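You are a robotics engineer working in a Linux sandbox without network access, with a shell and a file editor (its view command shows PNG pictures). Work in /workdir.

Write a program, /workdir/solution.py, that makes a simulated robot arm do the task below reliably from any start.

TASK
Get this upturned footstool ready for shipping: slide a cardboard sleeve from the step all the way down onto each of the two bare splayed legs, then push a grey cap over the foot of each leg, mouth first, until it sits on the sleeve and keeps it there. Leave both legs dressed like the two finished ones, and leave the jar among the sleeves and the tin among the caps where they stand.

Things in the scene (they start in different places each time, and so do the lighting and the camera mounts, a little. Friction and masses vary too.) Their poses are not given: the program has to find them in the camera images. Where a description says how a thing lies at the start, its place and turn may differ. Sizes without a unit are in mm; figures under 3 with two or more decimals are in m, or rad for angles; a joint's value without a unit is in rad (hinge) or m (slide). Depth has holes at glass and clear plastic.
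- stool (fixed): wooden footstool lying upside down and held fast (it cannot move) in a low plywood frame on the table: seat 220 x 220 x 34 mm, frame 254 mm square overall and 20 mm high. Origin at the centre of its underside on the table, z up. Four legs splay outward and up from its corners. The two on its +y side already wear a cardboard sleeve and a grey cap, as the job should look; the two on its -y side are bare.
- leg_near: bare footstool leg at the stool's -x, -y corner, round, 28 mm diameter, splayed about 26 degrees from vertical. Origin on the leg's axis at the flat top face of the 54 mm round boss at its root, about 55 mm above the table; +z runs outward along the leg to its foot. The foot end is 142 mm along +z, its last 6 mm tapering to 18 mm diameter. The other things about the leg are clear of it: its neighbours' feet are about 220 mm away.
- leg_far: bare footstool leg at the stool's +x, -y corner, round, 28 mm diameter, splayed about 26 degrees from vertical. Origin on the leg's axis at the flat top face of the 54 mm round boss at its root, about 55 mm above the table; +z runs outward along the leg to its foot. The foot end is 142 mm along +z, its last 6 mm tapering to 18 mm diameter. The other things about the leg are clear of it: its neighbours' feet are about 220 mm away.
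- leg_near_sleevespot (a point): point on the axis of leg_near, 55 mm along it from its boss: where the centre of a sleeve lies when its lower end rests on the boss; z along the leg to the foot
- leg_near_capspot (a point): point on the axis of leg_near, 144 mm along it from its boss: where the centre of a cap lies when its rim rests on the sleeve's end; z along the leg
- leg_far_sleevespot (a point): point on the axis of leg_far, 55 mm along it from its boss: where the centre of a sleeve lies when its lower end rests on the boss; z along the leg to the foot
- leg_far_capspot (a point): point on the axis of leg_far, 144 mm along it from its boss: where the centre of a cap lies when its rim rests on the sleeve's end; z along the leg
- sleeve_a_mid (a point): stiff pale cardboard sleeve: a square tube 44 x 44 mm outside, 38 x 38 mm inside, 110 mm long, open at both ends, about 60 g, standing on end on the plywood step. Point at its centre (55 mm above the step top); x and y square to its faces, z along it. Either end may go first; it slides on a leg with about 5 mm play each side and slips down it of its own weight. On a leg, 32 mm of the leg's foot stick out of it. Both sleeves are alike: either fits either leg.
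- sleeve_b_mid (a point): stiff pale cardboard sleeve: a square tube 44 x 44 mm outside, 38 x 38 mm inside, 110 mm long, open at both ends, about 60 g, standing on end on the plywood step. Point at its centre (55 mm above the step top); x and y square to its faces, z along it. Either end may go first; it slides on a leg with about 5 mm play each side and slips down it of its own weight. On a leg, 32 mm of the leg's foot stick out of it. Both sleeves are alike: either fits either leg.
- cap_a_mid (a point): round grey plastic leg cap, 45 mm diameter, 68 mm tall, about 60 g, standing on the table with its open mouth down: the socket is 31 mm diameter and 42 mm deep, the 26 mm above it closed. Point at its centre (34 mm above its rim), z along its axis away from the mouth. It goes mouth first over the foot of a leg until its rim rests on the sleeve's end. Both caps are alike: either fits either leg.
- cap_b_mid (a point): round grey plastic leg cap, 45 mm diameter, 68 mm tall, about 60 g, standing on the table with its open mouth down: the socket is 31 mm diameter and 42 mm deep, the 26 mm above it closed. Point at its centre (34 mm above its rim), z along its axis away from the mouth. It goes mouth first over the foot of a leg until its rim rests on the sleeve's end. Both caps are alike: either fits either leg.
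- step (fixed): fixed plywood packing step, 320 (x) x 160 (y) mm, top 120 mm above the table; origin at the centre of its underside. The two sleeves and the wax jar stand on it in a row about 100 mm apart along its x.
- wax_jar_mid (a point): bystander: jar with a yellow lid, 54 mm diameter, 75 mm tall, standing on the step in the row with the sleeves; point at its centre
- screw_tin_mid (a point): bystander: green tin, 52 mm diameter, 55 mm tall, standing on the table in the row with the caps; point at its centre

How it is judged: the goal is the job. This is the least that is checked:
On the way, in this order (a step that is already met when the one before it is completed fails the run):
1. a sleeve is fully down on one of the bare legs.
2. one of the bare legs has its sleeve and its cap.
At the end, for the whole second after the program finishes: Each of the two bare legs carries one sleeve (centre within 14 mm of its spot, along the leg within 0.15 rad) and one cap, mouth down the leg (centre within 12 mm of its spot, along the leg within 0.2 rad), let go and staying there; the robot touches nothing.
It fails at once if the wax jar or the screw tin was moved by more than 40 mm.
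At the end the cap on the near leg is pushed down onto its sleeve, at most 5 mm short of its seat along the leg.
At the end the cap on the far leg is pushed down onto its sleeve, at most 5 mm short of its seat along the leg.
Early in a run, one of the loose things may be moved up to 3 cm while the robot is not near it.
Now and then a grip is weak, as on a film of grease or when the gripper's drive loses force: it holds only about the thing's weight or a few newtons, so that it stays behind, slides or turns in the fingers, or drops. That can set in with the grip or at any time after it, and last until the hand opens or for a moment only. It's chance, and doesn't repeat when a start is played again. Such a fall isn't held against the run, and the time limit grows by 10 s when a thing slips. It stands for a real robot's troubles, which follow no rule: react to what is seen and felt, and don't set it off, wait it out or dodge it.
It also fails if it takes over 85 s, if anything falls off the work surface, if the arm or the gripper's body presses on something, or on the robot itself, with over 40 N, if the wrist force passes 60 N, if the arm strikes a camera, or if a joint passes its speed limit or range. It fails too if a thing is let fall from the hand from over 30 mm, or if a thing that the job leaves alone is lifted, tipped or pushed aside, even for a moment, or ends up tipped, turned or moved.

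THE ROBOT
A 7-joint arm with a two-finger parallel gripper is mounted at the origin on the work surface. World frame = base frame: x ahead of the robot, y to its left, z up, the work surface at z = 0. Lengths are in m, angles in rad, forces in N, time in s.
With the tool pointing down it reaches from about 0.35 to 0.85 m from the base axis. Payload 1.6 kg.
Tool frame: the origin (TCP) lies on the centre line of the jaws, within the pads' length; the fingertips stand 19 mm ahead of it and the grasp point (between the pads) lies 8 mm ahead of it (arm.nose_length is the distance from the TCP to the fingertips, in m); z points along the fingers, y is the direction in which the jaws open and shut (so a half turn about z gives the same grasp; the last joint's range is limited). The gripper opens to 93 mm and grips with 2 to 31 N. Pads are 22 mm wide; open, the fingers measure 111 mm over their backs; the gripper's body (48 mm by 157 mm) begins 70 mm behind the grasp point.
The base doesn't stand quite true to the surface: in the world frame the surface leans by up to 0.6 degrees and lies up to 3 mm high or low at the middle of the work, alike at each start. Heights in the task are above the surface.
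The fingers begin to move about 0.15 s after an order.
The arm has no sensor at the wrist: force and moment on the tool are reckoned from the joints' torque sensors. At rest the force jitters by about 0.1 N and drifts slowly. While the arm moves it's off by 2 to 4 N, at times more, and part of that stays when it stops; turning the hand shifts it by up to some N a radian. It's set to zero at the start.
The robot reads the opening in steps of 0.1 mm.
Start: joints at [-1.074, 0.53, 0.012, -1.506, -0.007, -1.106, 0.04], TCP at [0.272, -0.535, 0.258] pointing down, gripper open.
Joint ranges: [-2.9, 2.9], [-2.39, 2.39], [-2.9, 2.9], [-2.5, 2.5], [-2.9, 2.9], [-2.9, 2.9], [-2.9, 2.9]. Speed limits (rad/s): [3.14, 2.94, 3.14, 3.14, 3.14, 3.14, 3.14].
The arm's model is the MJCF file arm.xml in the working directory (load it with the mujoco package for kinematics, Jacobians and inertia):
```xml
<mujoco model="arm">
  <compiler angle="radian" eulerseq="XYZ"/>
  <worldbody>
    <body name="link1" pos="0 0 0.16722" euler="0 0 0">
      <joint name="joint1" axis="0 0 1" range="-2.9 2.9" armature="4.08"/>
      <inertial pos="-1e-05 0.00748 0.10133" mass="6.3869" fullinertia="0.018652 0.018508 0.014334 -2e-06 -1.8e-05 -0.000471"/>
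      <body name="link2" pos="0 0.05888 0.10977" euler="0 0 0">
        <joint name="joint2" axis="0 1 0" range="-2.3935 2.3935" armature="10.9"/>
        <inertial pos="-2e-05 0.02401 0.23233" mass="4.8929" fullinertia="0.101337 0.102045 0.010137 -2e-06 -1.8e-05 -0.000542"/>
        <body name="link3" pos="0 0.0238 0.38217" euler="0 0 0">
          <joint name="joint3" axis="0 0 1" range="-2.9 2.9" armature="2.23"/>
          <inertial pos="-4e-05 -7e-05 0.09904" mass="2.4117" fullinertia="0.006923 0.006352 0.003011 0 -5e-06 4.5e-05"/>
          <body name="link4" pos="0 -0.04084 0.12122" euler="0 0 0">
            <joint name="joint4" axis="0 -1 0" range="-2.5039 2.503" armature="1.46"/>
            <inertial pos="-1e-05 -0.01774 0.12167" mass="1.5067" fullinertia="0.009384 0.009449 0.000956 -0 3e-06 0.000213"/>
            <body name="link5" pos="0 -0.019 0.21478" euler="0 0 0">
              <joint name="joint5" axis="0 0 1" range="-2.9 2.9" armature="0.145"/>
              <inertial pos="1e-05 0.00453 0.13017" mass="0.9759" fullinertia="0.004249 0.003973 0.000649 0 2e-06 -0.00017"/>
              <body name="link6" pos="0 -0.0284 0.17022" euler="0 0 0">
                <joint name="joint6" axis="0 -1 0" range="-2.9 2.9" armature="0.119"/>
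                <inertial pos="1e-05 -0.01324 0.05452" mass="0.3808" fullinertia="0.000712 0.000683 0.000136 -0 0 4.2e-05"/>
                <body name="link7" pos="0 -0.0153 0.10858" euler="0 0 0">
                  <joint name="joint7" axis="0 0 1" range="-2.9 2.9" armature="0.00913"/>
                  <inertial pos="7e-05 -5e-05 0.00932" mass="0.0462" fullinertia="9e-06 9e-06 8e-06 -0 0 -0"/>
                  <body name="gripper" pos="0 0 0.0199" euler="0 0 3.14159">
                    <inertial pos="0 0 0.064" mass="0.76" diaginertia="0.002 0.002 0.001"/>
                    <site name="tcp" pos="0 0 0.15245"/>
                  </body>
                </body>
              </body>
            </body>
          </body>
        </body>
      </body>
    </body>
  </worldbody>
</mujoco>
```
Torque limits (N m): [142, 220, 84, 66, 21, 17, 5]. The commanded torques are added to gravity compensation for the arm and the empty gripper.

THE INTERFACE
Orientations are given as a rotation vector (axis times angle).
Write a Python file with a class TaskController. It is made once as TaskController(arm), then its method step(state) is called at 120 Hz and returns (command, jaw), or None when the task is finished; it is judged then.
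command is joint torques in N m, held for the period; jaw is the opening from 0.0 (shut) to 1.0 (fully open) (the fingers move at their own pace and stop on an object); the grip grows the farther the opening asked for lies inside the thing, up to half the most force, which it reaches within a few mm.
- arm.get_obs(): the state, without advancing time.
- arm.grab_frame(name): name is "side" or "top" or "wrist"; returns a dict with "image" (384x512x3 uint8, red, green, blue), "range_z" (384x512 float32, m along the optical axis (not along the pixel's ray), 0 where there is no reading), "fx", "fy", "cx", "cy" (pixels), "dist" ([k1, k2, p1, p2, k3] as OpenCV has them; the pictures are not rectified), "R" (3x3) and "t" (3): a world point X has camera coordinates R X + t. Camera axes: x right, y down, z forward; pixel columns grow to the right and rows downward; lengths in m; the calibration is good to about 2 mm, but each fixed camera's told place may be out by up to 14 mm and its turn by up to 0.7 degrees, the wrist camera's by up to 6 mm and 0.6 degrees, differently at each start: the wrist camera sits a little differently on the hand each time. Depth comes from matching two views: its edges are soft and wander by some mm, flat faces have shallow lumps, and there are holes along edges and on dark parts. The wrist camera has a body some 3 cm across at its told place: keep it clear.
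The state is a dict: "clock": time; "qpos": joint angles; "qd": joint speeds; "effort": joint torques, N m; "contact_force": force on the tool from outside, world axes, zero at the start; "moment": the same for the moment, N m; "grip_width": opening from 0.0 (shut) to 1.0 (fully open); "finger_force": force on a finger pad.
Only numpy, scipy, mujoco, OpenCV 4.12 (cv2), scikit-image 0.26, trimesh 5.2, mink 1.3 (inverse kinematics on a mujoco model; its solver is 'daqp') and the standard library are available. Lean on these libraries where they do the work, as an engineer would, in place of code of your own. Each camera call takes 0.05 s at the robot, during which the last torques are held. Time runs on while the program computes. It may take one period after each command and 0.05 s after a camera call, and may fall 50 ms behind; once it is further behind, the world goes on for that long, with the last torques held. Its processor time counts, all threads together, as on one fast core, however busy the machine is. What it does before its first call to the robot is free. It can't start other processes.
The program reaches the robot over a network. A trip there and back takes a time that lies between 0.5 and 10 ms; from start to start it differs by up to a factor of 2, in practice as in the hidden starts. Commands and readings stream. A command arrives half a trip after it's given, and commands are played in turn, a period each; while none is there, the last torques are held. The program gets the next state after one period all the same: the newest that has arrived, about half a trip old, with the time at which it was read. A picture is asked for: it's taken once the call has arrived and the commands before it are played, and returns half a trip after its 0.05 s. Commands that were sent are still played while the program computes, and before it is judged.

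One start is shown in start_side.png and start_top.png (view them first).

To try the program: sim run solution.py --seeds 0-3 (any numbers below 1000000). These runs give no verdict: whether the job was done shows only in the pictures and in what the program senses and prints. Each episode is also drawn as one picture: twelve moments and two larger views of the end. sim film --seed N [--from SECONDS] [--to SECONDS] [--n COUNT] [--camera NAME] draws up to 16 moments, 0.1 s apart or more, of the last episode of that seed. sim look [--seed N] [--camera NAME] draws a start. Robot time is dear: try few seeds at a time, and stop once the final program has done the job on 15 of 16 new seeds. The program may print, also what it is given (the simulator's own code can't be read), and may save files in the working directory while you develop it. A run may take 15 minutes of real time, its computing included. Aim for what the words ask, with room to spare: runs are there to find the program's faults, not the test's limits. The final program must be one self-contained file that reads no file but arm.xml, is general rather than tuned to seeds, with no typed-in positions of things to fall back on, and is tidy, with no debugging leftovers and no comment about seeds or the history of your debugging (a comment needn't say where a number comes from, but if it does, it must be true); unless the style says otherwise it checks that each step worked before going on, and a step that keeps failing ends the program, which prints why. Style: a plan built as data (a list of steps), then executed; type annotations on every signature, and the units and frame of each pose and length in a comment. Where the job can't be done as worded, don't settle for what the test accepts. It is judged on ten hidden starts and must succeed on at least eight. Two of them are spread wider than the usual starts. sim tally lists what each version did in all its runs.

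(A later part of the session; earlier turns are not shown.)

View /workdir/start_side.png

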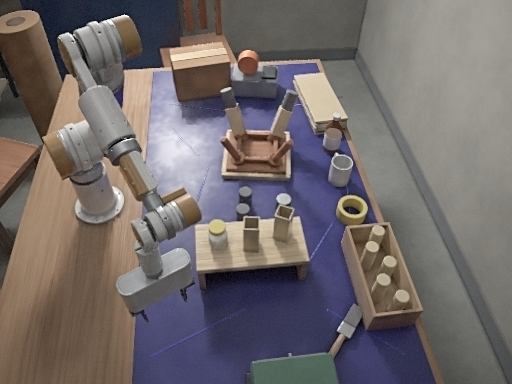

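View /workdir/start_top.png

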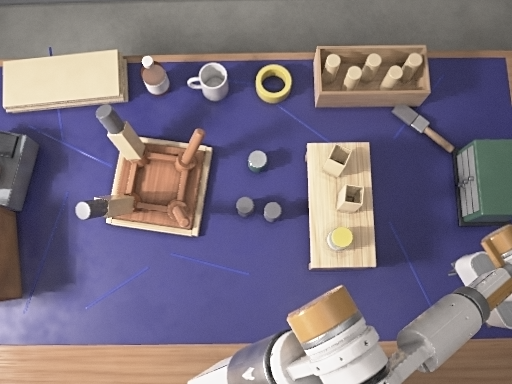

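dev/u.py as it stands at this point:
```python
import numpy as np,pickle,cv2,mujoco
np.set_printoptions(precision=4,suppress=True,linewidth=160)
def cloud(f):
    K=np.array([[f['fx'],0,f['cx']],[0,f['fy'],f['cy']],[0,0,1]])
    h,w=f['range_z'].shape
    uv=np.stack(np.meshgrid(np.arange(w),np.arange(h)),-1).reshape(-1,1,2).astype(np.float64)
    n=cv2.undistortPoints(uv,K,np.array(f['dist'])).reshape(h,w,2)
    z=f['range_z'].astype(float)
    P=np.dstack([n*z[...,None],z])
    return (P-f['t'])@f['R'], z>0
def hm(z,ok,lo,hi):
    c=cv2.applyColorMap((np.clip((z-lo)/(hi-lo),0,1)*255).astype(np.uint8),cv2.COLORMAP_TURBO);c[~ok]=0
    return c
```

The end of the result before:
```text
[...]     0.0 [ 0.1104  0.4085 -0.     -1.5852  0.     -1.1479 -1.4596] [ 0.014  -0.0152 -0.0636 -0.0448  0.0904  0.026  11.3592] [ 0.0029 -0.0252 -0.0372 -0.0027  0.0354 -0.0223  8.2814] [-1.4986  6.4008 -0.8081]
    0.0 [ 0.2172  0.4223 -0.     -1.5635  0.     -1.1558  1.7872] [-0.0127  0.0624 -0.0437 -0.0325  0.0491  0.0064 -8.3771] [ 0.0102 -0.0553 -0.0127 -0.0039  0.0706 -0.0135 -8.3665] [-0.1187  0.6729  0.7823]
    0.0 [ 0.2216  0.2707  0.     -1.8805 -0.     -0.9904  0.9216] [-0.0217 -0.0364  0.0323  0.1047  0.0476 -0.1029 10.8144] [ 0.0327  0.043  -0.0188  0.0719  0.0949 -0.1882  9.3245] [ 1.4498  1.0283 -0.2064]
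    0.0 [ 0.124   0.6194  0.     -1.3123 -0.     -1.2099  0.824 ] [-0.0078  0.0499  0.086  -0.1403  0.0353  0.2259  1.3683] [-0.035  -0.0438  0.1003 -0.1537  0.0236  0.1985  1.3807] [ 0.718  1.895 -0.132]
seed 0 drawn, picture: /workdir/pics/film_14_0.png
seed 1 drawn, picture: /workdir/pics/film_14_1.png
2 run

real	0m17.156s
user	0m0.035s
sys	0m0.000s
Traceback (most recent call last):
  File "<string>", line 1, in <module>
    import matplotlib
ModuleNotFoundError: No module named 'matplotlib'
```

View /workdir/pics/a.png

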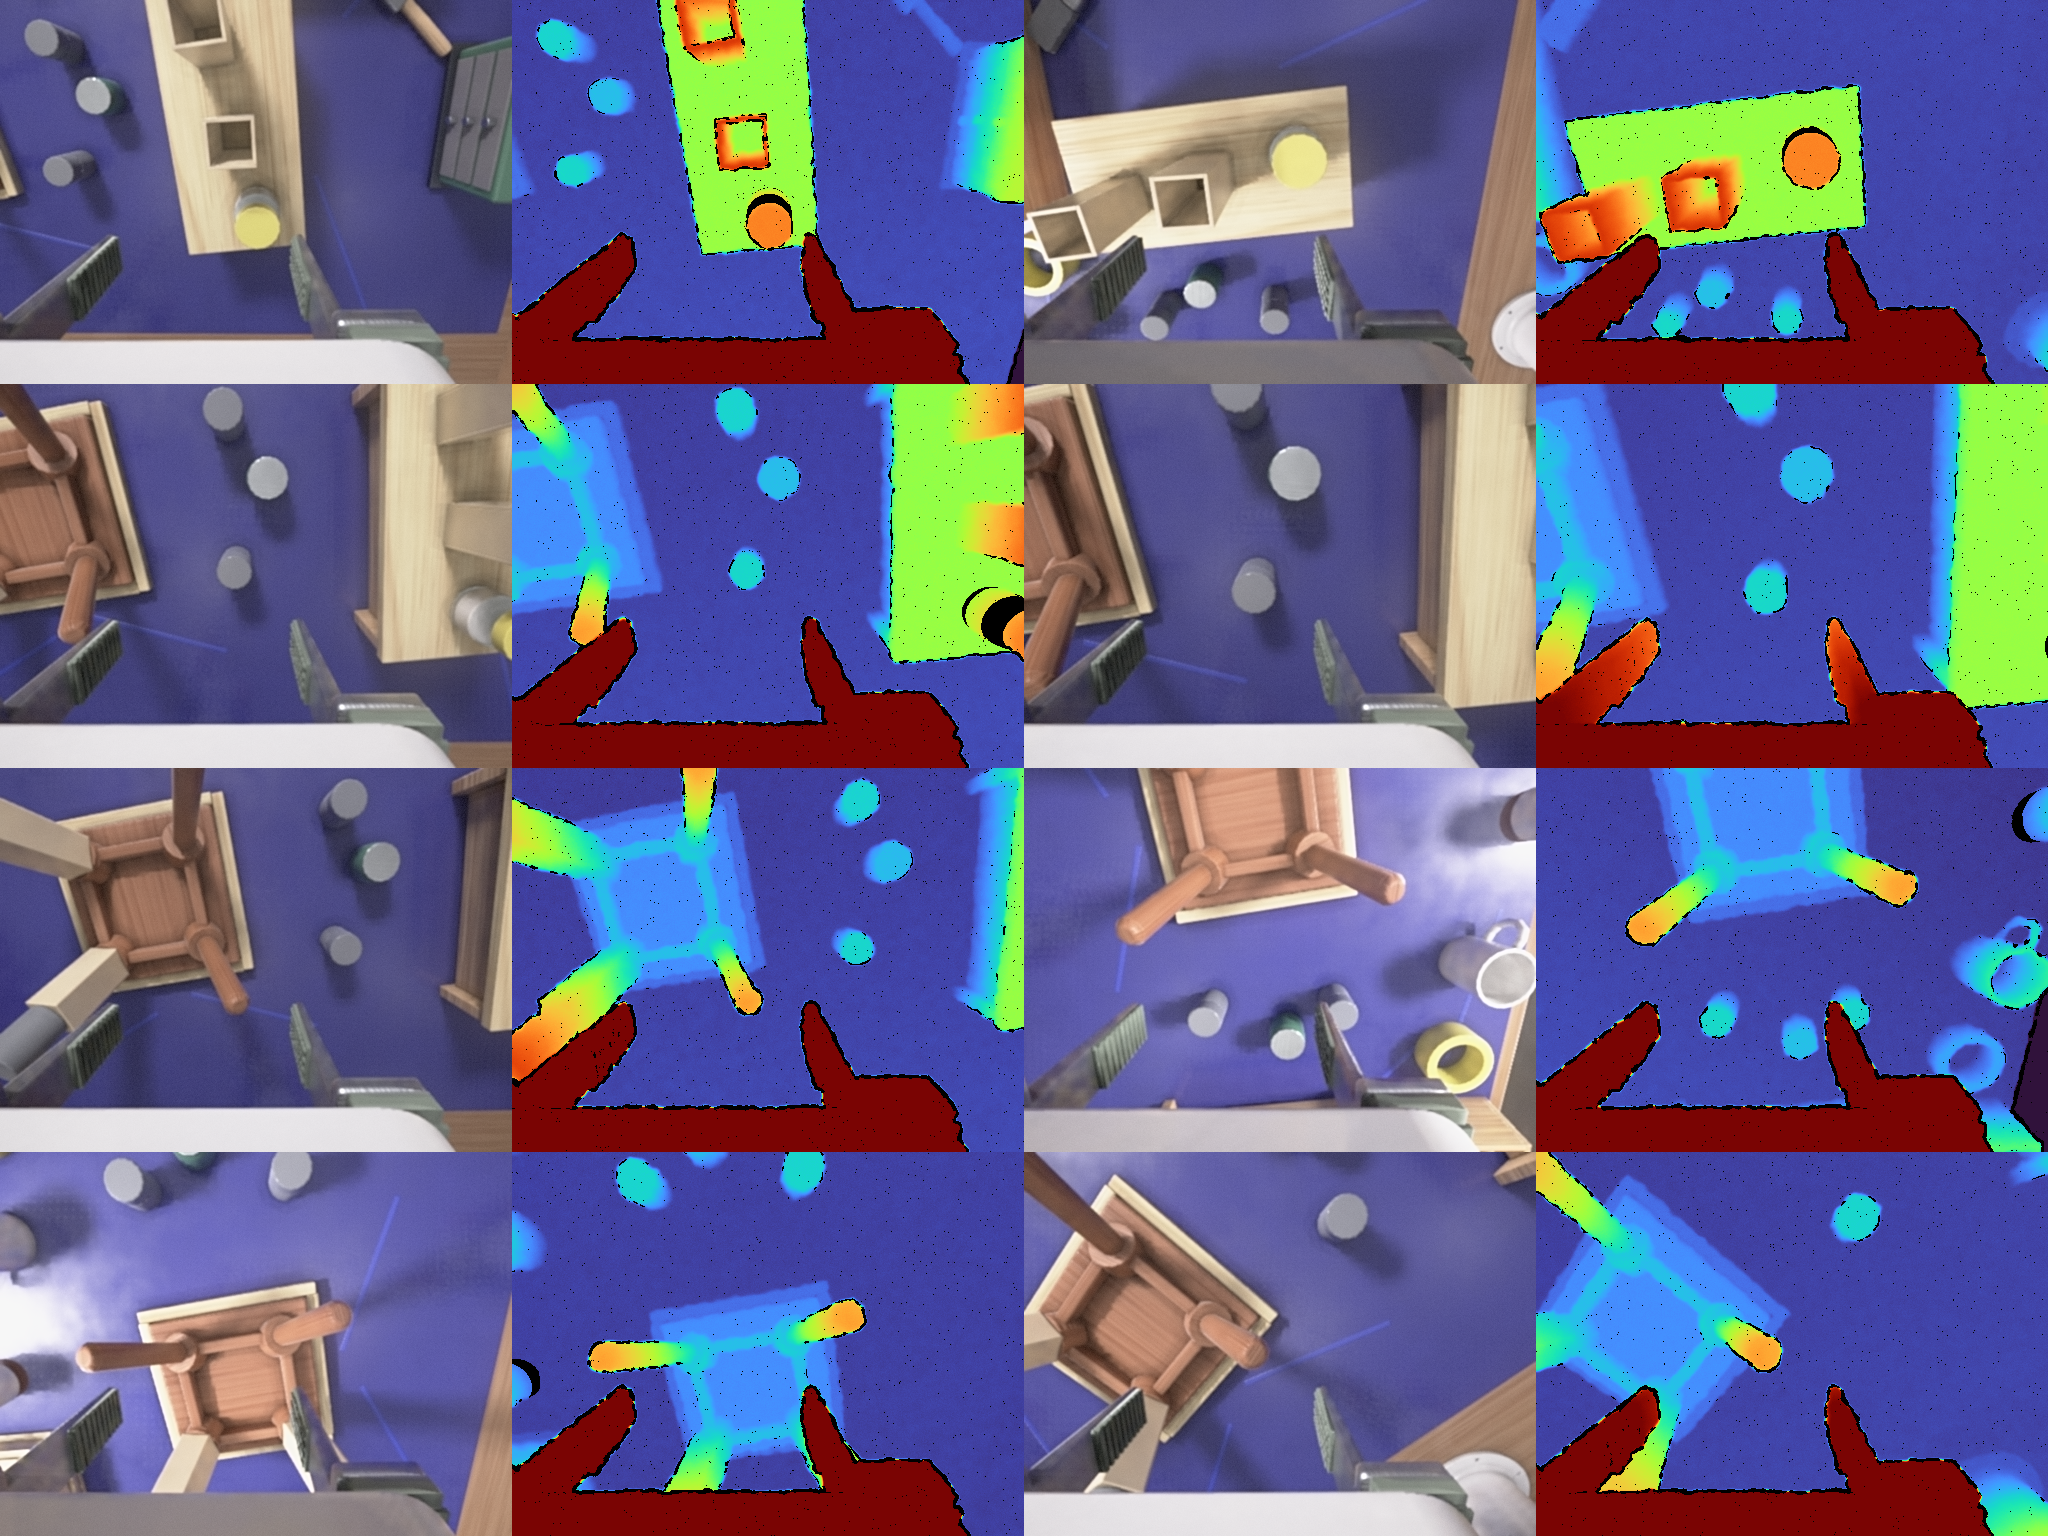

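```bash
cd /workdir; cat > dev/v4.py <<'E'
from u import *
for k in (0,1):
    L=pickle.load(open(f'data/views_{k}.pkl','rb'))['log']
    t=L[:,0];q,v,a,qm,vm,tau,I=[L[:,1+7*i:8+7*i] for i in range(7)];F=L[:,50:53];w=L[:,53]
    print('maxerr mrad',abs(q-qm).max(0)*1e3)
    m=mujoco.MjModel.from_xml_path('arm.xml');m.opt.gravity[:]=0;d=mujoco.MjData(m)
    R=[]
    for i in range(len(t)):
        d.qpos[:]=q[i];d.qvel[:]=v[i];d.qacc[:]=a[i];mujoco.mj_inverse(m,d);R.append(d.qfrc_inverse.copy())
    R=np.array(R)
    for j in range(7):
        s=abs(v[:,j])>.03
        if s.sum()>20:
            A=np.c_[np.sign(v[s,j]),v[s,j],R[s,j],np.ones(s.sum())];c=np.linalg.lstsq(A,tau[s,j],rcond=None)[0];print(j,c,np.std(A@c-tau[s,j]))
    print('rest tau sd',tau[-60:].std(0),'I',I[-1])
    print(np.c_[t,w][-120::6].T)
    print(np.unique(np.round(np.diff(t),3),return_counts=True))
    print('F range',F.min(0),F.max(0))
E
python dev/v4.py
cat > dev/v5.py <<'E'
from u import *
from scipy.optimize import least_squares
from scipy.spatial.transform import Rotation as Ro
from scipy import ndimage as ni
m=mujoco.MjModel.from_xml_path('arm.xml');d=mujoco.MjData(m)
def fk(q):
    d.qpos[:]=q;mujoco.mj_kinematics(m,d);return d.site_xmat[0].reshape(3,3).copy(),d.site_xpos[0].copy()
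def clean(f):
    z=f['range_z'];zz=np.where(z>0,z,np.nan)
    mx=cv2.dilate(z,np.ones((3,3)));mn=cv2.erode(np.where(z>0,z,9).astype(np.float32),np.ones((3,3)))
    return (z>0)&(mx-mn<0.025*z)
def legsdf(P,foot,ax):
    v=P-foot;h=v@ax;r=np.linalg.norm(v-h[:,None]*ax,axis=1)
    cone=((r-.009)*6+h*5)/np.hypot(6,5)
    return np.maximum(np.maximum(r-.014,h),cone),h,r
def unit(a):return np.array([np.sin(a[0])*np.cos(a[1]),np.sin(a[0])*np.sin(a[1]),np.cos(a[0])])
for k in (0,1):
    D=pickle.load(open(f'data/views_{k}.pkl','rb'))
    V=D['views']
    f=V[6];P,ok=cloud(f);L,n=ni.label(ok&(P[...,2]>.165)&(P[...,2]<.2)&(f['range_z']>.2))
    feet=sorted([P[L==i].mean(0) for i in range(1,n+1) if (L==i).sum()>250],key=lambda p:p[0]);print(feet)
    for j,(f0,az) in enumerate(zip(feet,(-2.5,-.9))):
        x0=None
        for i in (6,5,7,8,9):
            f=V[i];P,ok=cloud(f);ok&=clean(f);P=P[ok]
            x=np.r_[f0+[0,0,.005],.45,az] if x0 is None else x0
            for gate in (.02,.008,.004):
                s,h,r=legsdf(P,x[:3],unit(x[3:]));Q=P[(abs(s)<gate)&(h>-.12)]
                if len(Q)<100:break
                x=least_squares(lambda x:legsdf(Q,x[:3],unit(x[3:]))[0],x,loss='cauchy',f_scale=.001,x_scale=[.01]*3+[.1,.1]).x
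            if x0 is None:x0=x
            print(k,j,i,len(Q),x,np.std(legsdf(Q,x[:3],unit(x[3:]))[0]) )
    for f in V:
        P,ok=cloud(f);t=P[ok&clean(f)&(abs(P[...,2])<.012)&(P[...,0]>.25)]
        A=np.c_[t[:,0]-.55,t[:,1],np.ones(len(t))];c=np.linalg.lstsq(A,t[:,2],rcond=None)[0];r=A@c-t[:,2];s=abs(r)<.003;c=np.linalg.lstsq(A[s],t[s,2],rcond=None)[0]
        Rt,p=fk(f['q']);print('plane',c,np.std(r[s]),Rt.T@(-f['R'].T@f['t']-p))
E
python dev/v5.py
```

```text
maxerr mrad [ 1.0573  0.5255  0.57    1.5358  1.4788  4.2752 14.3737]
0 [2.0023 1.391  0.9951 0.0307] 0.17031046589992543
1 [2.3289 0.7374 0.9957 0.0407] 0.3673135219910727
3 [1.0077 0.5752 1.0066 0.0044] 0.08329706759928496
5 [ 0.2243  0.0894  1.0115 -0.0023] 0.020418003621772804
6 [0.0585 0.1459 1.0854 0.0001] 0.012426961822969568
rest tau sd [0.1067 0.5338 0.0785 0.1489 0.009  0.01   0.0062] I [-1.7993 -0.4898  0.9771 -0.1732  0.0891 -0.1316 -0.0095]
[[17.3083 17.4083 17.4583 17.5083 17.5583 17.6083 17.6583 17.7083 17.7583 17.8083 17.8583 17.9083 17.9583 18.0083 18.0583 18.1083 18.1583 18.2083 18.2583
  18.3083]
 [ 1.0006  1.0006  1.0006  1.0006  0.9303  0.801   0.6506  0.5242  0.4764  0.4595  0.4525  0.4511  0.4497  0.4497  0.4497  0.4497  0.4497  0.4497  0.4497
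   0.4497]]
(array([0.008, 0.058, 0.067, 0.108]), array([2125,    8,    1,    1]))
F range [-2.6126 -1.8831 -1.964 ] [3.7113 8.0517 2.0001]
maxerr mrad [ 1.0707  0.494   0.5687  1.6174  1.4684  4.2104 14.3962]
0 [2.0037 1.3822 0.9961 0.0335] 0.16657211053093549
1 [2.3222 0.7632 0.9953 0.0331] 0.3638285627799449
3 [1.0084 0.5735 1.0073 0.0049] 0.08670583383610217
5 [ 0.2243  0.0893  1.0104 -0.0023] 0.01998187479724815
6 [0.0585 0.1459 1.0855 0.0001] 0.012405980974945502
rest tau sd [0.113  0.3783 0.0502 0.1296 0.009  0.01   0.0061] I [-1.8232  0.1136 -0.9422  0.0194  0.0944 -0.1321 -0.0095]
[[17.3083 17.4083 17.4583 17.5083 17.5583 17.6083 17.6583 17.7083 17.7583 17.8083 17.8583 17.9083 17.9583 18.0083 18.0583 18.1083 18.1583 18.2083 18.2583
  18.3083]
 [ 1.0006  1.0006  1.0006  1.0006  0.9303  0.801   0.6506  0.5242  0.4764  0.4595  0.4525  0.4511  0.4497  0.4497  0.4497  0.4497  0.4497  0.4497  0.4497
   0.4497]]
(array([0.008, 0.058, 0.067, 0.108]), array([2125,    8,    1,    1]))
F range [-7.9457 -8.9065 -2.8253] [2.3909 2.2892 1.6719]
[array([0.4496, 0.0712, 0.1782]), array([0.6592, 0.1056, 0.1776])]
0 0 6 2215 [ 0.4415  0.0636  0.1824  0.4425 -2.2039] 0.0007673152748476453
0 0 5 1111 [ 0.4429  0.0731  0.1823  0.4388 -2.1964] 0.0006534572848725682
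0 0 7 1184 [ 0.4527  0.0708  0.1816  0.4677 -2.1913] 0.0007311652743925978
0 0 8 982 [ 0.4479  0.0741  0.1824  0.4615 -2.1773] 0.000517661601169672
0 0 9 901 [ 0.4854  0.1037  0.143   0.3301 -2.5303] 0.0019292841833973059
0 1 6 1990 [ 0.6687  0.1011  0.1808  0.4527 -0.5943] 0.0006838653661956202
0 1 5 1378 [ 0.6693  0.1115  0.1803  0.4513 -0.6184] 0.0007307504905409298
0 1 7 1751 [ 0.6793  0.109   0.1818  0.4478 -0.6312] 0.000690665300709652
0 1 8 0 [0.6234 0.2069 0.3823 0.4335 2.0274] nan
0 1 9 722 [ 0.6738  0.1119  0.1821  0.4384 -0.5714] 0.000639947140520681
plane [-0.0024  0.0008  0.003 ] 0.0008555374880469035 [ 0.0741  0.0213 -0.1328]
plane [-0.0079 -0.0018 -0.0002] 0.0010169150254995566 [ 0.0741  0.0213 -0.1328]
plane [ 0.0003 -0.0001  0.001 ] 0.0009868637483010365 [ 0.0741  0.0213 -0.1328]
plane [-0.0081 -0.0015 -0.0006] 0.0009198430879207222 [ 0.0741  0.0213 -0.1328]
plane [-0.0082 -0.0015 -0.0001] 0.0008239835681758967 [ 0.0741  0.0213 -0.1328]
plane [-0.0079 -0.0017 -0.0012] 0.0009725201062552331 [ 0.0741  0.0213 -0.1328]
plane [-0.0065 -0.0098 -0.0004] 0.0009306758059354288 [ 0.0741  0.0213 -0.1328]
plane [-0.     -0.0002 -0.001 ] 0.0009315799759922409 [ 0.0741  0.0213 -0.1328]
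plane [-0.0049  0.0007 -0.001 ] 0.0008848411358948484 [ 0.0741  0.0213 -0.1328]
plane [-0.0049  0.0006 -0.0006] 0.0008871115980999266 [ 0.0741  0.0213 -0.1328]
plane [-0.0048  0.0006 -0.0006] 0.0008836608038378966 [ 0.0741  0.0213 -0.1328]
[array([0.4607, 0.077 , 0.1808]), array([0.6672, 0.0407, 0.1793])]
1 0 6 2156 [ 0.4506  0.0706  0.1865  0.4389 -2.5249] 0.0006491507154543432
1 0 5 1258 [ 0.4462  0.0749  0.1859  0.4521 -2.4929] 0.0006747619144236258
1 0 7 1345 [ 0.4504  0.0794  0.1845  0.459  -2.5236] 0.0005849082732555264
1 0 8 1373 [ 0.4466  0.0775  0.1854  0.46   -2.5025] 0.0005801115587332834
1 0 9 1225 [ 0.4581  0.0853  0.1561  0.4655 -2.5414] 0.001090090190829044
1 1 6 1994 [ 0.6747  0.0318  0.1842  0.4532 -0.9512] 0.0006597283933936612
1 1 5 1387 [ 0.6712  0.037   0.1858  0.4443 -0.9294] 0.0007578115093248045
1 1 7 2016 [ 0.6751  0.0401  0.186   0.4472 -0.9647] 0.0008349650164987688
1 1 8 1741 [ 0.6571  0.0607  0.1313  0.4676 -0.8964] 0.001126095305538871
1 1 9 738 [ 0.6718  0.038   0.1849  0.467  -0.9544] 0.0006330748033664858
plane [0.0031 0.0027 0.0103] 0.0008535972709199099 [ 0.0741  0.0213 -0.1328]
plane [-0.0073  0.0043  0.0075] 0.0009972492026809332 [ 0.0741  0.0213 -0.1327]
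plane [ 0.0062 -0.001   0.0065] 0.0009594400468954372 [ 0.0741  0.0213 -0.1328]
plane [-0.0076  0.0043  0.005 ] 0.0009145222487098901 [ 0.0741  0.0213 -0.1327]
plane [-0.0074  0.0044  0.0048] 0.0008141985357885857 [ 0.0741  0.0213 -0.1328]
plane [-0.0074  0.0044  0.0038] 0.0009577899389787623 [ 0.0741  0.0213 -0.1327]
plane [-0.0125 -0.0091  0.0048] 0.0009199242226753567 [ 0.0741  0.0213 -0.1328]
plane [ 0.0062 -0.0008  0.0042] 0.0009326886991217118 [ 0.0741  0.0213 -0.1328]
plane [-0.0003  0.0049  0.004 ] 0.0008757100067187937 [ 0.0741  0.0213 -0.1328]
plane [-0.0004  0.0049  0.0036] 0.000888897616014917 [ 0.0741  0.0213 -0.1328]
plane [-0.0004  0.0048  0.0036] 0.0008850131387087081 [ 0.0741  0.0213 -0.1328]
numpy/_core/_methods.py:222: RuntimeWarning: Degrees of freedom <= 0 for slice
  ret = _var(a, axis=axis, dtype=dtype, out=out, ddof=ddof,
numpy/_core/_methods.py:180: RuntimeWarning: invalid value encountered in divide
  arrmean = um.true_divide(arrmean, div, out=arrmean,
numpy/_core/_methods.py:214: RuntimeWarning: invalid value encountered in scalar divide
  ret = ret.dtype.type(ret / rcount)
```

```bash
cd /workdir; cat >> dev/u.py <<'E'
from scipy.optimize import least_squares
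from scipy.spatial.transform import Rotation as Ro
from scipy import ndimage as ni
m=mujoco.MjModel.from_xml_path('/workdir/arm.xml');d=mujoco.MjData(m)
def fk(q):
    d.qpos[:]=q;mujoco.mj_kinematics(m,d);return d.site_xmat[0].reshape(3,3).copy(),d.site_xpos[0].copy()
def clean(f):
    z=f['range_z']
    mx=cv2.dilate(z,np.ones((3,3)));mn=cv2.erode(np.where(z>0,z,9).astype(np.float32),np.ones((3,3)))
    return (z>0)&(mx-mn<0.025*z)
def legsdf(P,foot,ax):
    v=P-foot;h=v@ax;r=np.linalg.norm(v-h[:,None]*ax,axis=1)
    cone=((r-.009)*6+h*5)/np.hypot(6,5)
    return np.maximum(np.maximum(r-.014,h),cone),h,r
def unit(a):return np.array([np.sin(a[0])*np.cos(a[1]),np.sin(a[0])*np.sin(a[1]),np.cos(a[0])])
def scatter(T,pairs,sc=4000,size=(400,560),ctr=(0,0,0)):
    row=[];H,W=size
    for a,b in pairs:
        im=np.full((H,W,3),255,np.uint8)
        for g in range(-300,301,10):
            c=(220,220,220) if g else (0,0,255)
            u=int(W/2+(g/1000-ctr[a])*sc);v=int(H/2-(g/1000-ctr[b])*sc)
            cv2.line(im,(u,0),(u,H),c);cv2.line(im,(0,v),(W,v),c)
        u=((T[:,a]-ctr[a])*sc+W/2).astype(int);v=(H/2-(T[:,b]-ctr[b])*sc).astype(int);k=(u>=0)&(u<W)&(v>=0)&(v<H)
        im[v[k],u[k]]=0;im[:,0]=0;im[0]=0;row.append(im)
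    return np.hstack(row)
E
cat > dev/v6.py <<'E'
from u import *
C=np.array([.0741,.0213,-.1328]);rows=[]
for k,L0 in ((0,[[.447,.07,.182,.45,-2.19],[.673,.107,.181,.45,-.61]]),(1,[[.449,.075,.185,.45,-2.51],[.673,.037,.185,.45,-.95]])):
    V=pickle.load(open(f'data/views_{k}.pkl','rb'))['views']
    TT=[]
    for f in V:
        P,ok=cloud(f);R,p=fk(f['q']);TT.append((R,p,((P-p)@R)[ok&clean(f)]))
    def tool(T,x): return ((T-C)*(1+x[19]))@Ro.from_rotvec(x[3:6]).as_matrix().T+C+x[:3]
    def world(i,T,x): return tool(T,x)@TT[i][0].T+TT[i][1]
    def pl(P,x): return P[:,2]-(x[6]*(P[:,0]-.55)+x[7]*P[:,1]+x[8])
    for usescale in (0,1):
      x=np.r_[np.zeros(9),L0[0],L0[1],0]
      for gate in (.012,.006,.003,.003):
        S=[]
        for i in range(10):
            T=TT[i][2];P=world(i,T,x)
            S.append((i,-1,T[(abs(pl(P,x))<gate)&(P[:,0]>.25)][::150]))
            for j in (0,1):
                s,h,r=legsdf(P,x[9+5*j:12+5*j],unit(x[12+5*j:14+5*j]));S.append((i,j,T[(abs(s)<gate)&(h>-.125)][::2]))
        def res(x): return np.concatenate([pl(world(i,T,x),x) if j<0 else legsdf(world(i,T,x),x[9+5*j:12+5*j],unit(x[12+5*j:14+5*j]))[0] for i,j,T in S]+[[x[19]*(0 if usescale else 1e3)]])
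        x=least_squares(res,x,loss='soft_l1',f_scale=.001,x_scale='jac').x
      print('cam',x[:6]*1e3,'plane',x[6:9]*1e3,'legs',x[9:19],'scale',x[19],'rms',res(x).std())
      print(' feet dist',np.linalg.norm(x[9:12]-x[14:17]))
      for i,j,T in S:
        if j>=0 and len(T)>300 and not usescale:
            P=world(i,T,x);l=x[9+5*j:14+5*j]
            y=least_squares(lambda y:legsdf(P,y,unit(l[3:]))[0],l[:3],loss='soft_l1',f_scale=.001).x;print('   ',i,j,(y-l[:3])*1e3)
      T=np.vstack([tool(t[2][t[2][:,2]<.03],x) for t in TT[:10]])
      pad=(T[:,2]>-.022)&(T[:,2]<.005)&(abs(T[:,0])<.005)
      side=(T[:,2]>-.055)&(T[:,2]<-.032)&(T[:,1]<-.051)
      body=(T[:,2]<-.075)&(abs(T[:,1])<.03)
      print(' pads',np.median(T[pad&(T[:,1]>0),1]),np.median(T[pad&(T[:,1]<0),1]),'side',np.median(T[side,0]),'body',np.median(T[body,0]))
      if not usescale: rows.append(scatter(T[::3],((1,2),(1,0),(0,2)),sc=4500,size=(620,660),ctr=(0,0,-.045)));pickle.dump(x,open(f'data/cal_{k}.pkl','wb'))
cv2.imwrite('pics/a.png',np.vstack(rows))
E
python dev/v6.py
```

View /workdir/pics/a.png

```text
cam [    2.9918     4.7683 -1052.2304    -3.3634     4.5754     0.7238] plane [  -3.3169   -4.9528 1051.2938] legs [ 0.4473  0.0676  1.2342  0.4505 -2.1779  0.6739  0.105   1.2334  0.452  -0.6155] scale -6.727744406792346e-08 rms 0.0008462412030833692
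 feet dist 0.2297027248735263
    3 0 [0.2114 1.0931 0.6258]
    3 1 [ 1842.5508 -1302.8674  4649.0301]
    4 0 [0.246  0.4593 0.0614]
    5 0 [ 0.2013 -1.0643 -0.5074]
    5 1 [ 0.1114  0.4292 -0.4528]
    6 0 [ 0.1143 -0.1302 -0.2378]
    6 1 [ 0.1699  0.1416 -0.0281]
    7 0 [ 0.2723 -0.643  -0.1524]
    7 1 [ 0.0528 -0.203  -0.239 ]
    8 0 [ 0.2552 -0.1622  0.1652]
    8 1 [ 1842.5471 -1303.2656  4648.9321]
    9 1 [-0.4843 -0.1713  0.208 ]
 pads nan nan side nan body 0.022816453050441915
cam [  2.6305   4.565  806.6194  -3.3653   4.9755   1.3688] plane [  -3.2172   -4.9307 -804.8355] legs [ 0.4479  0.0673 -0.6233  0.4511 -2.1817  0.6732  0.1046 -0.6239  0.4505 -0.6116] scale -0.006447648498650003 rms 0.0008251802952641877
 feet dist 0.22829759657525092
 pads nan nan side nan body nan
cam [  3.1666  -2.3002 971.5853  -9.2068   3.8958   2.6187] plane [  -3.3679   -4.8199 -967.4809] legs [ 0.4503  0.0752 -0.7864  0.4486 -2.5404  0.675   0.0361 -0.7868  0.4472 -0.9406] scale 3.701808071122201e-08 rms 0.0008052770517734733
 feet dist 0.22812855641400398
    3 0 [0.1598 0.1721 0.1499]
    3 1 [-2.5718  3.7931 -9.3852]
    4 0 [-0.1555 -0.2685 -0.0691]
    4 1 [-13.9145  18.8316 -48.6651]
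    5 0 [-0.1075  0.0217  0.1732]
    5 1 [ 0.2253 -0.3875  0.8855]
    6 0 [ 0.0503 -0.0314  0.0895]
    6 1 [-0.0055  0.1462  0.1586]
    7 0 [ 0.0019  0.4591 -0.0422]
    7 1 [ 0.1865 -0.2891 -0.1147]
    8 0 [-0.2085  0.4026 -0.078 ]
    8 1 [-15.2427  20.7078 -53.5316]
    9 0 [  9.3673   6.4936 -23.3394]
    9 1 [-0.0685 -0.3076 -0.1497]
 pads nan nan side nan body nan
cam [   3.2243   -2.1846 -111.3363   -9.2364    3.9782    3.3351] plane [ -3.3458  -4.7957 114.3081] legs [ 0.45    0.0755  0.2959  0.4487 -2.5396  0.6752  0.0359  0.2954  0.4477 -0.9447] scale 0.0026929341501735447 rms 0.0008060322894522878
 feet dist 0.22867345933333555
 pads nan nan side nan body 0.022514034490186637
numpy/_core/fromnumeric.py:3860: RuntimeWarning: Mean of empty slice.
  return _methods._mean(a, axis=axis, dtype=dtype,
numpy/_core/_methods.py:144: RuntimeWarning: invalid value encountered in scalar divide
  ret = ret.dtype.type(ret / rcount)
```

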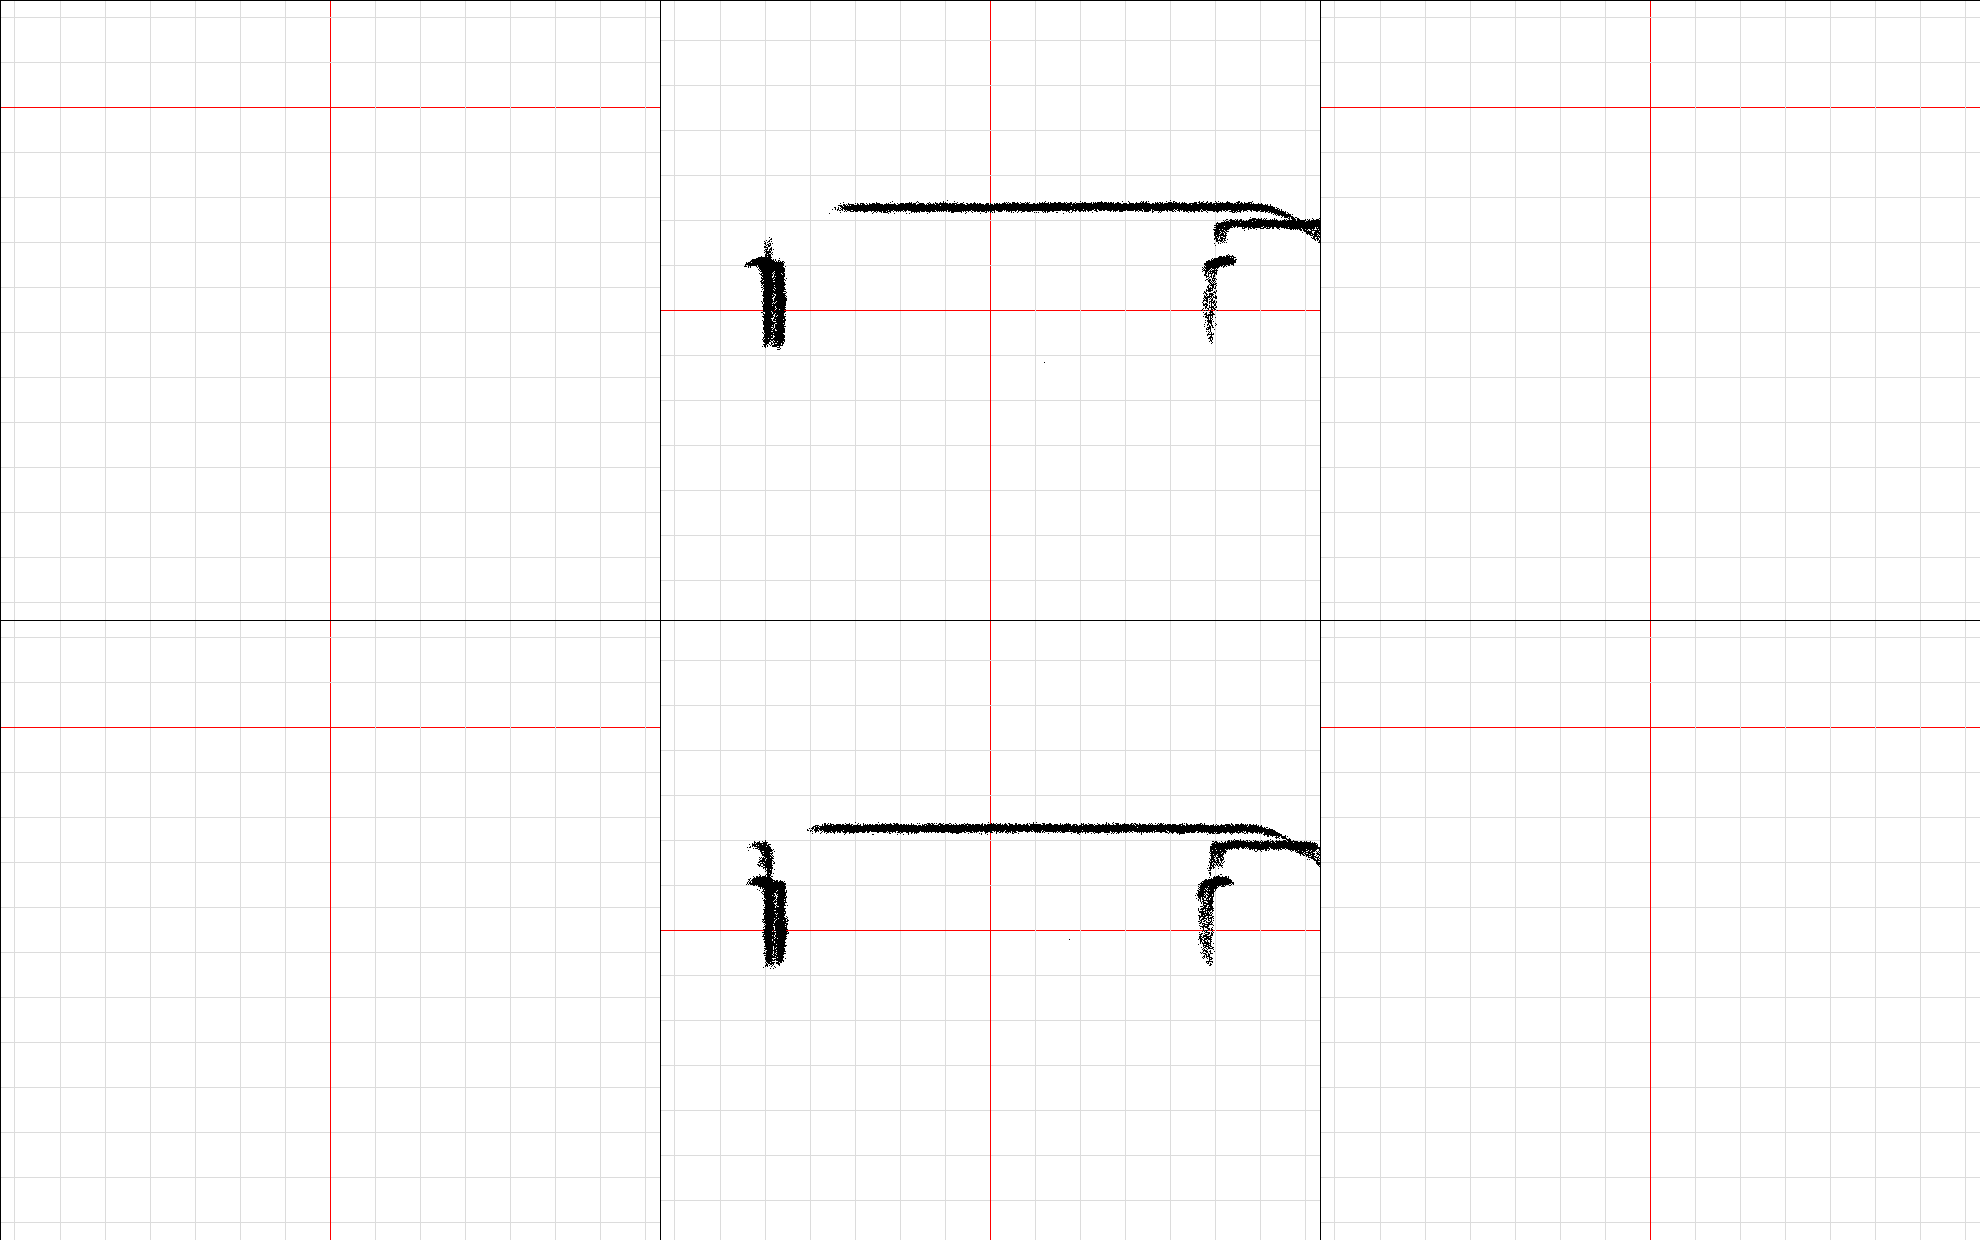

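```bash
cd /workdir; cat > dev/v7.py <<'E'
from u import *
C=np.array([.0741,.0213,-.1328]);rows=[]
for k in (0,1):
    x=pickle.load(open(f'data/cal_{k}.pkl','rb'));dz=x[2];x[2]=0;x[[8,11,16]]+=dz
    V=pickle.load(open(f'data/views_{k}.pkl','rb'))['views'];W=[]
    for f in V:
        P,ok=cloud(f);R,p=fk(f['q']);T=((P-p)@R)[ok&clean(f)&(f['range_z']>.17)];W.append(((T-C)@Ro.from_rotvec(x[3:6]).as_matrix().T+C+x[:3])@R.T+p)
    a,b=x[9:12],x[14:17];ex=(b-a)/np.linalg.norm(b-a);ey=np.cross([0,0,1],ex);c=(a+b)/2+ey*.1143;c[2]=x[8]
    S=(np.vstack(W[5:10])-c)@np.c_[ex,ey,[0,0,1]]
    row=[]
    for sx in(-1,1):
        ax=np.array([sx*.307,.307,.9]);foot=np.array([sx*.1143,.1143,.183]);t=np.cross(ax,[0,0,1]);t/=np.linalg.norm(t);u=np.cross(t,ax)
        L=(S-foot)@np.c_[t,u,ax];row.append(scatter(L[(L[:,2]>-.12)&(L[:,2]<-.04)&(abs(L[:,:2]).max(1)<.05)],((0,1),),size=(400,400)))
    Q=S[(abs(S[:,0])<.03)&(S[:,2]<.1)];row.append(scatter(Q,((1,2),),sc=2400,size=(400,800),ctr=(0,0,.04)))
    rows.append(np.hstack(row))
    Q=W[2];Q=Q[(Q[:,2]>.11)&(abs(Q[:,0]-.52)<.05)&(Q[:,1]<-.2)];cc=Q[Q[:,2]>.21].mean(0)
    rows.append(np.hstack([scatter(Q[Q[:,2]>.13],((0,1),),size=(400,400),ctr=cc),scatter(Q[Q[:,2]>.222],((0,1),),size=(400,400),ctr=cc),scatter(Q,((0,2),(1,2)),size=(400,400),ctr=(cc[0],cc[1],.2))]))
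cv2.imwrite('pics/a.png',np.vstack(rows))
E
python dev/v7.py
```

View /workdir/pics/a.png

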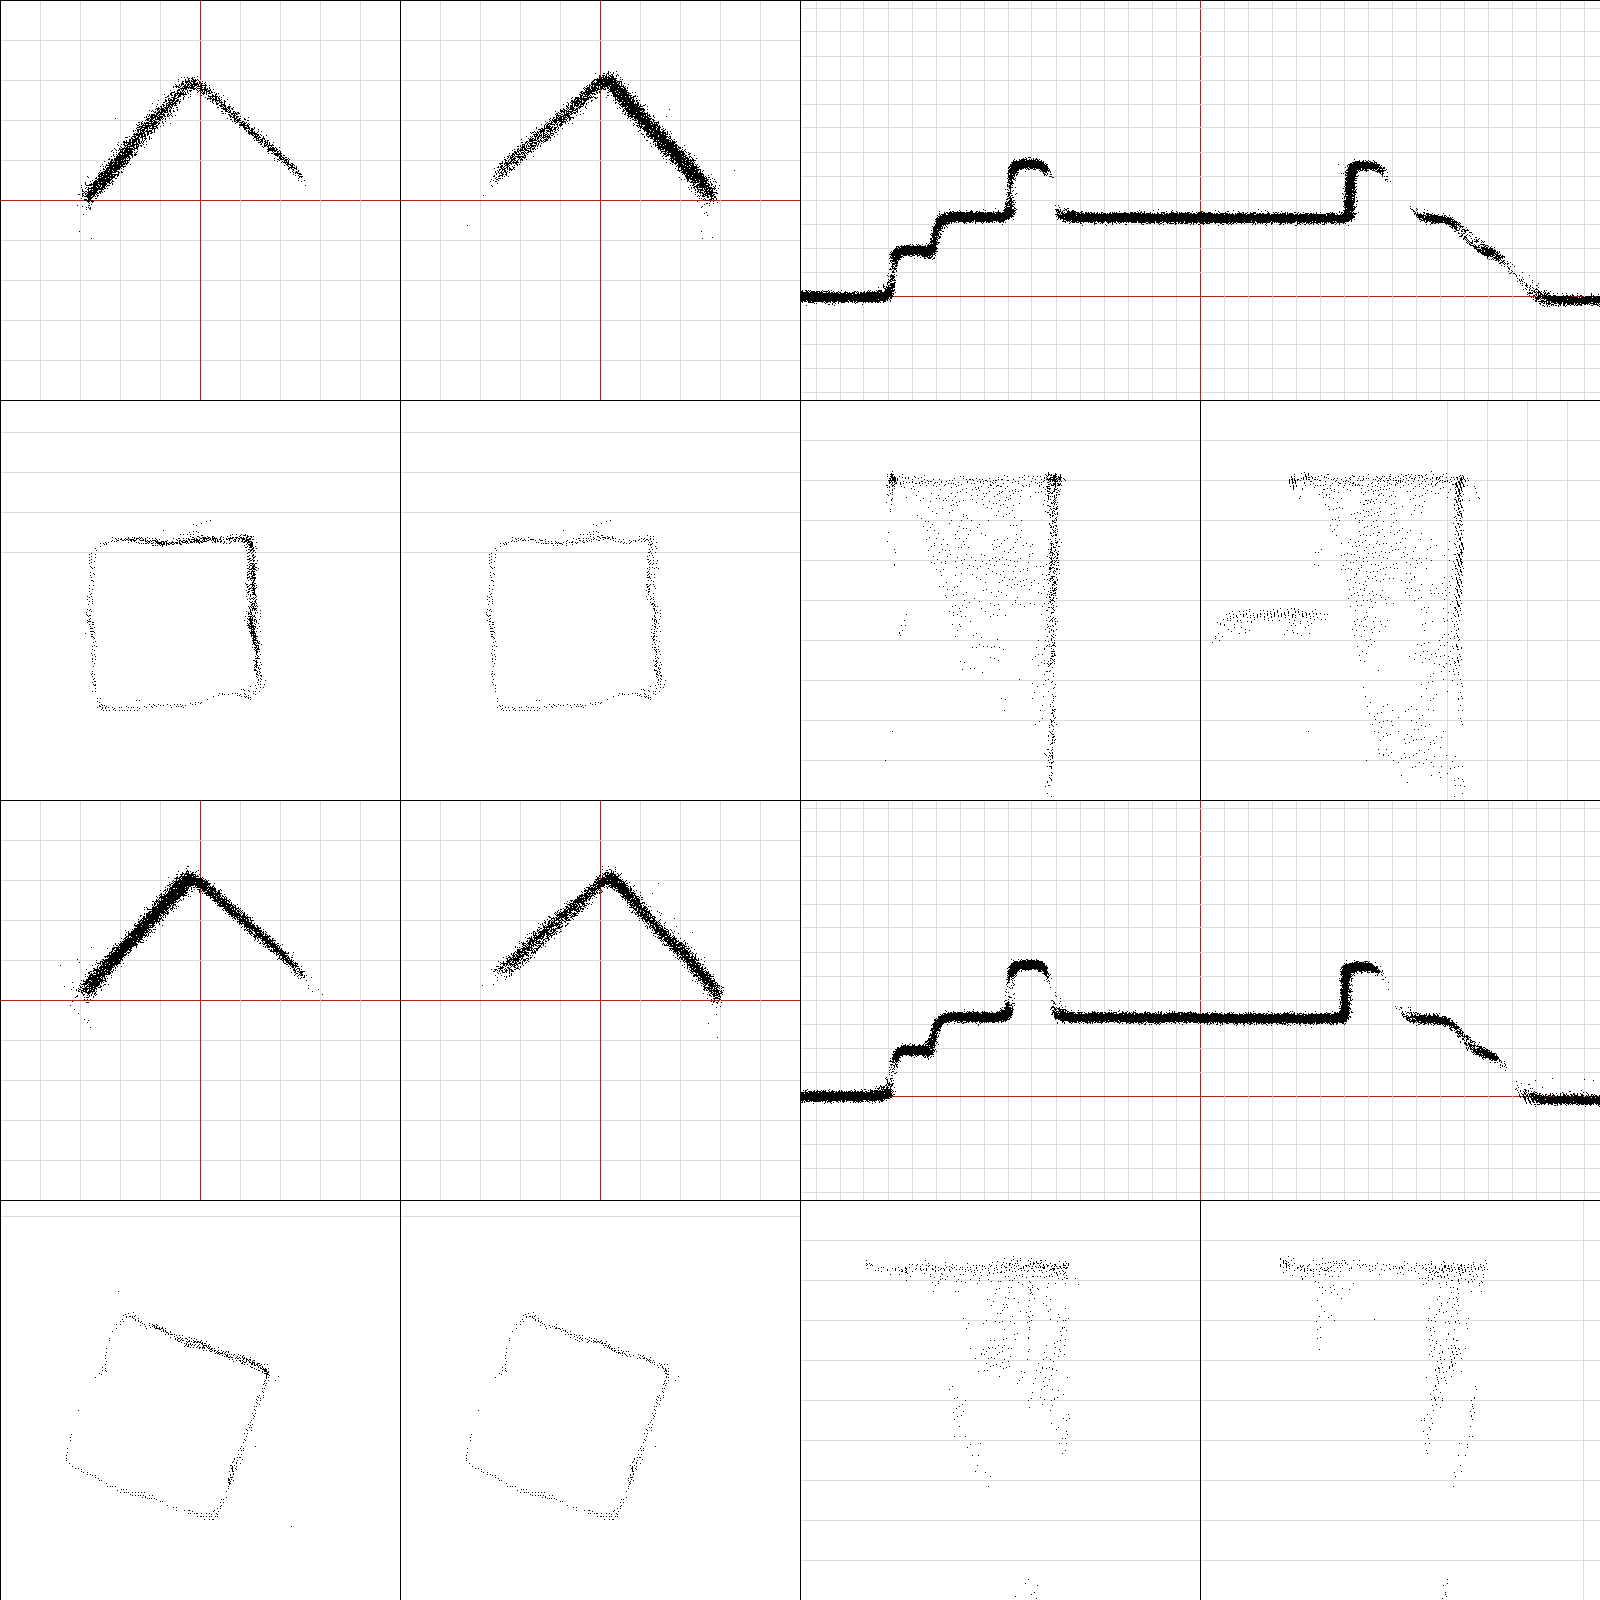

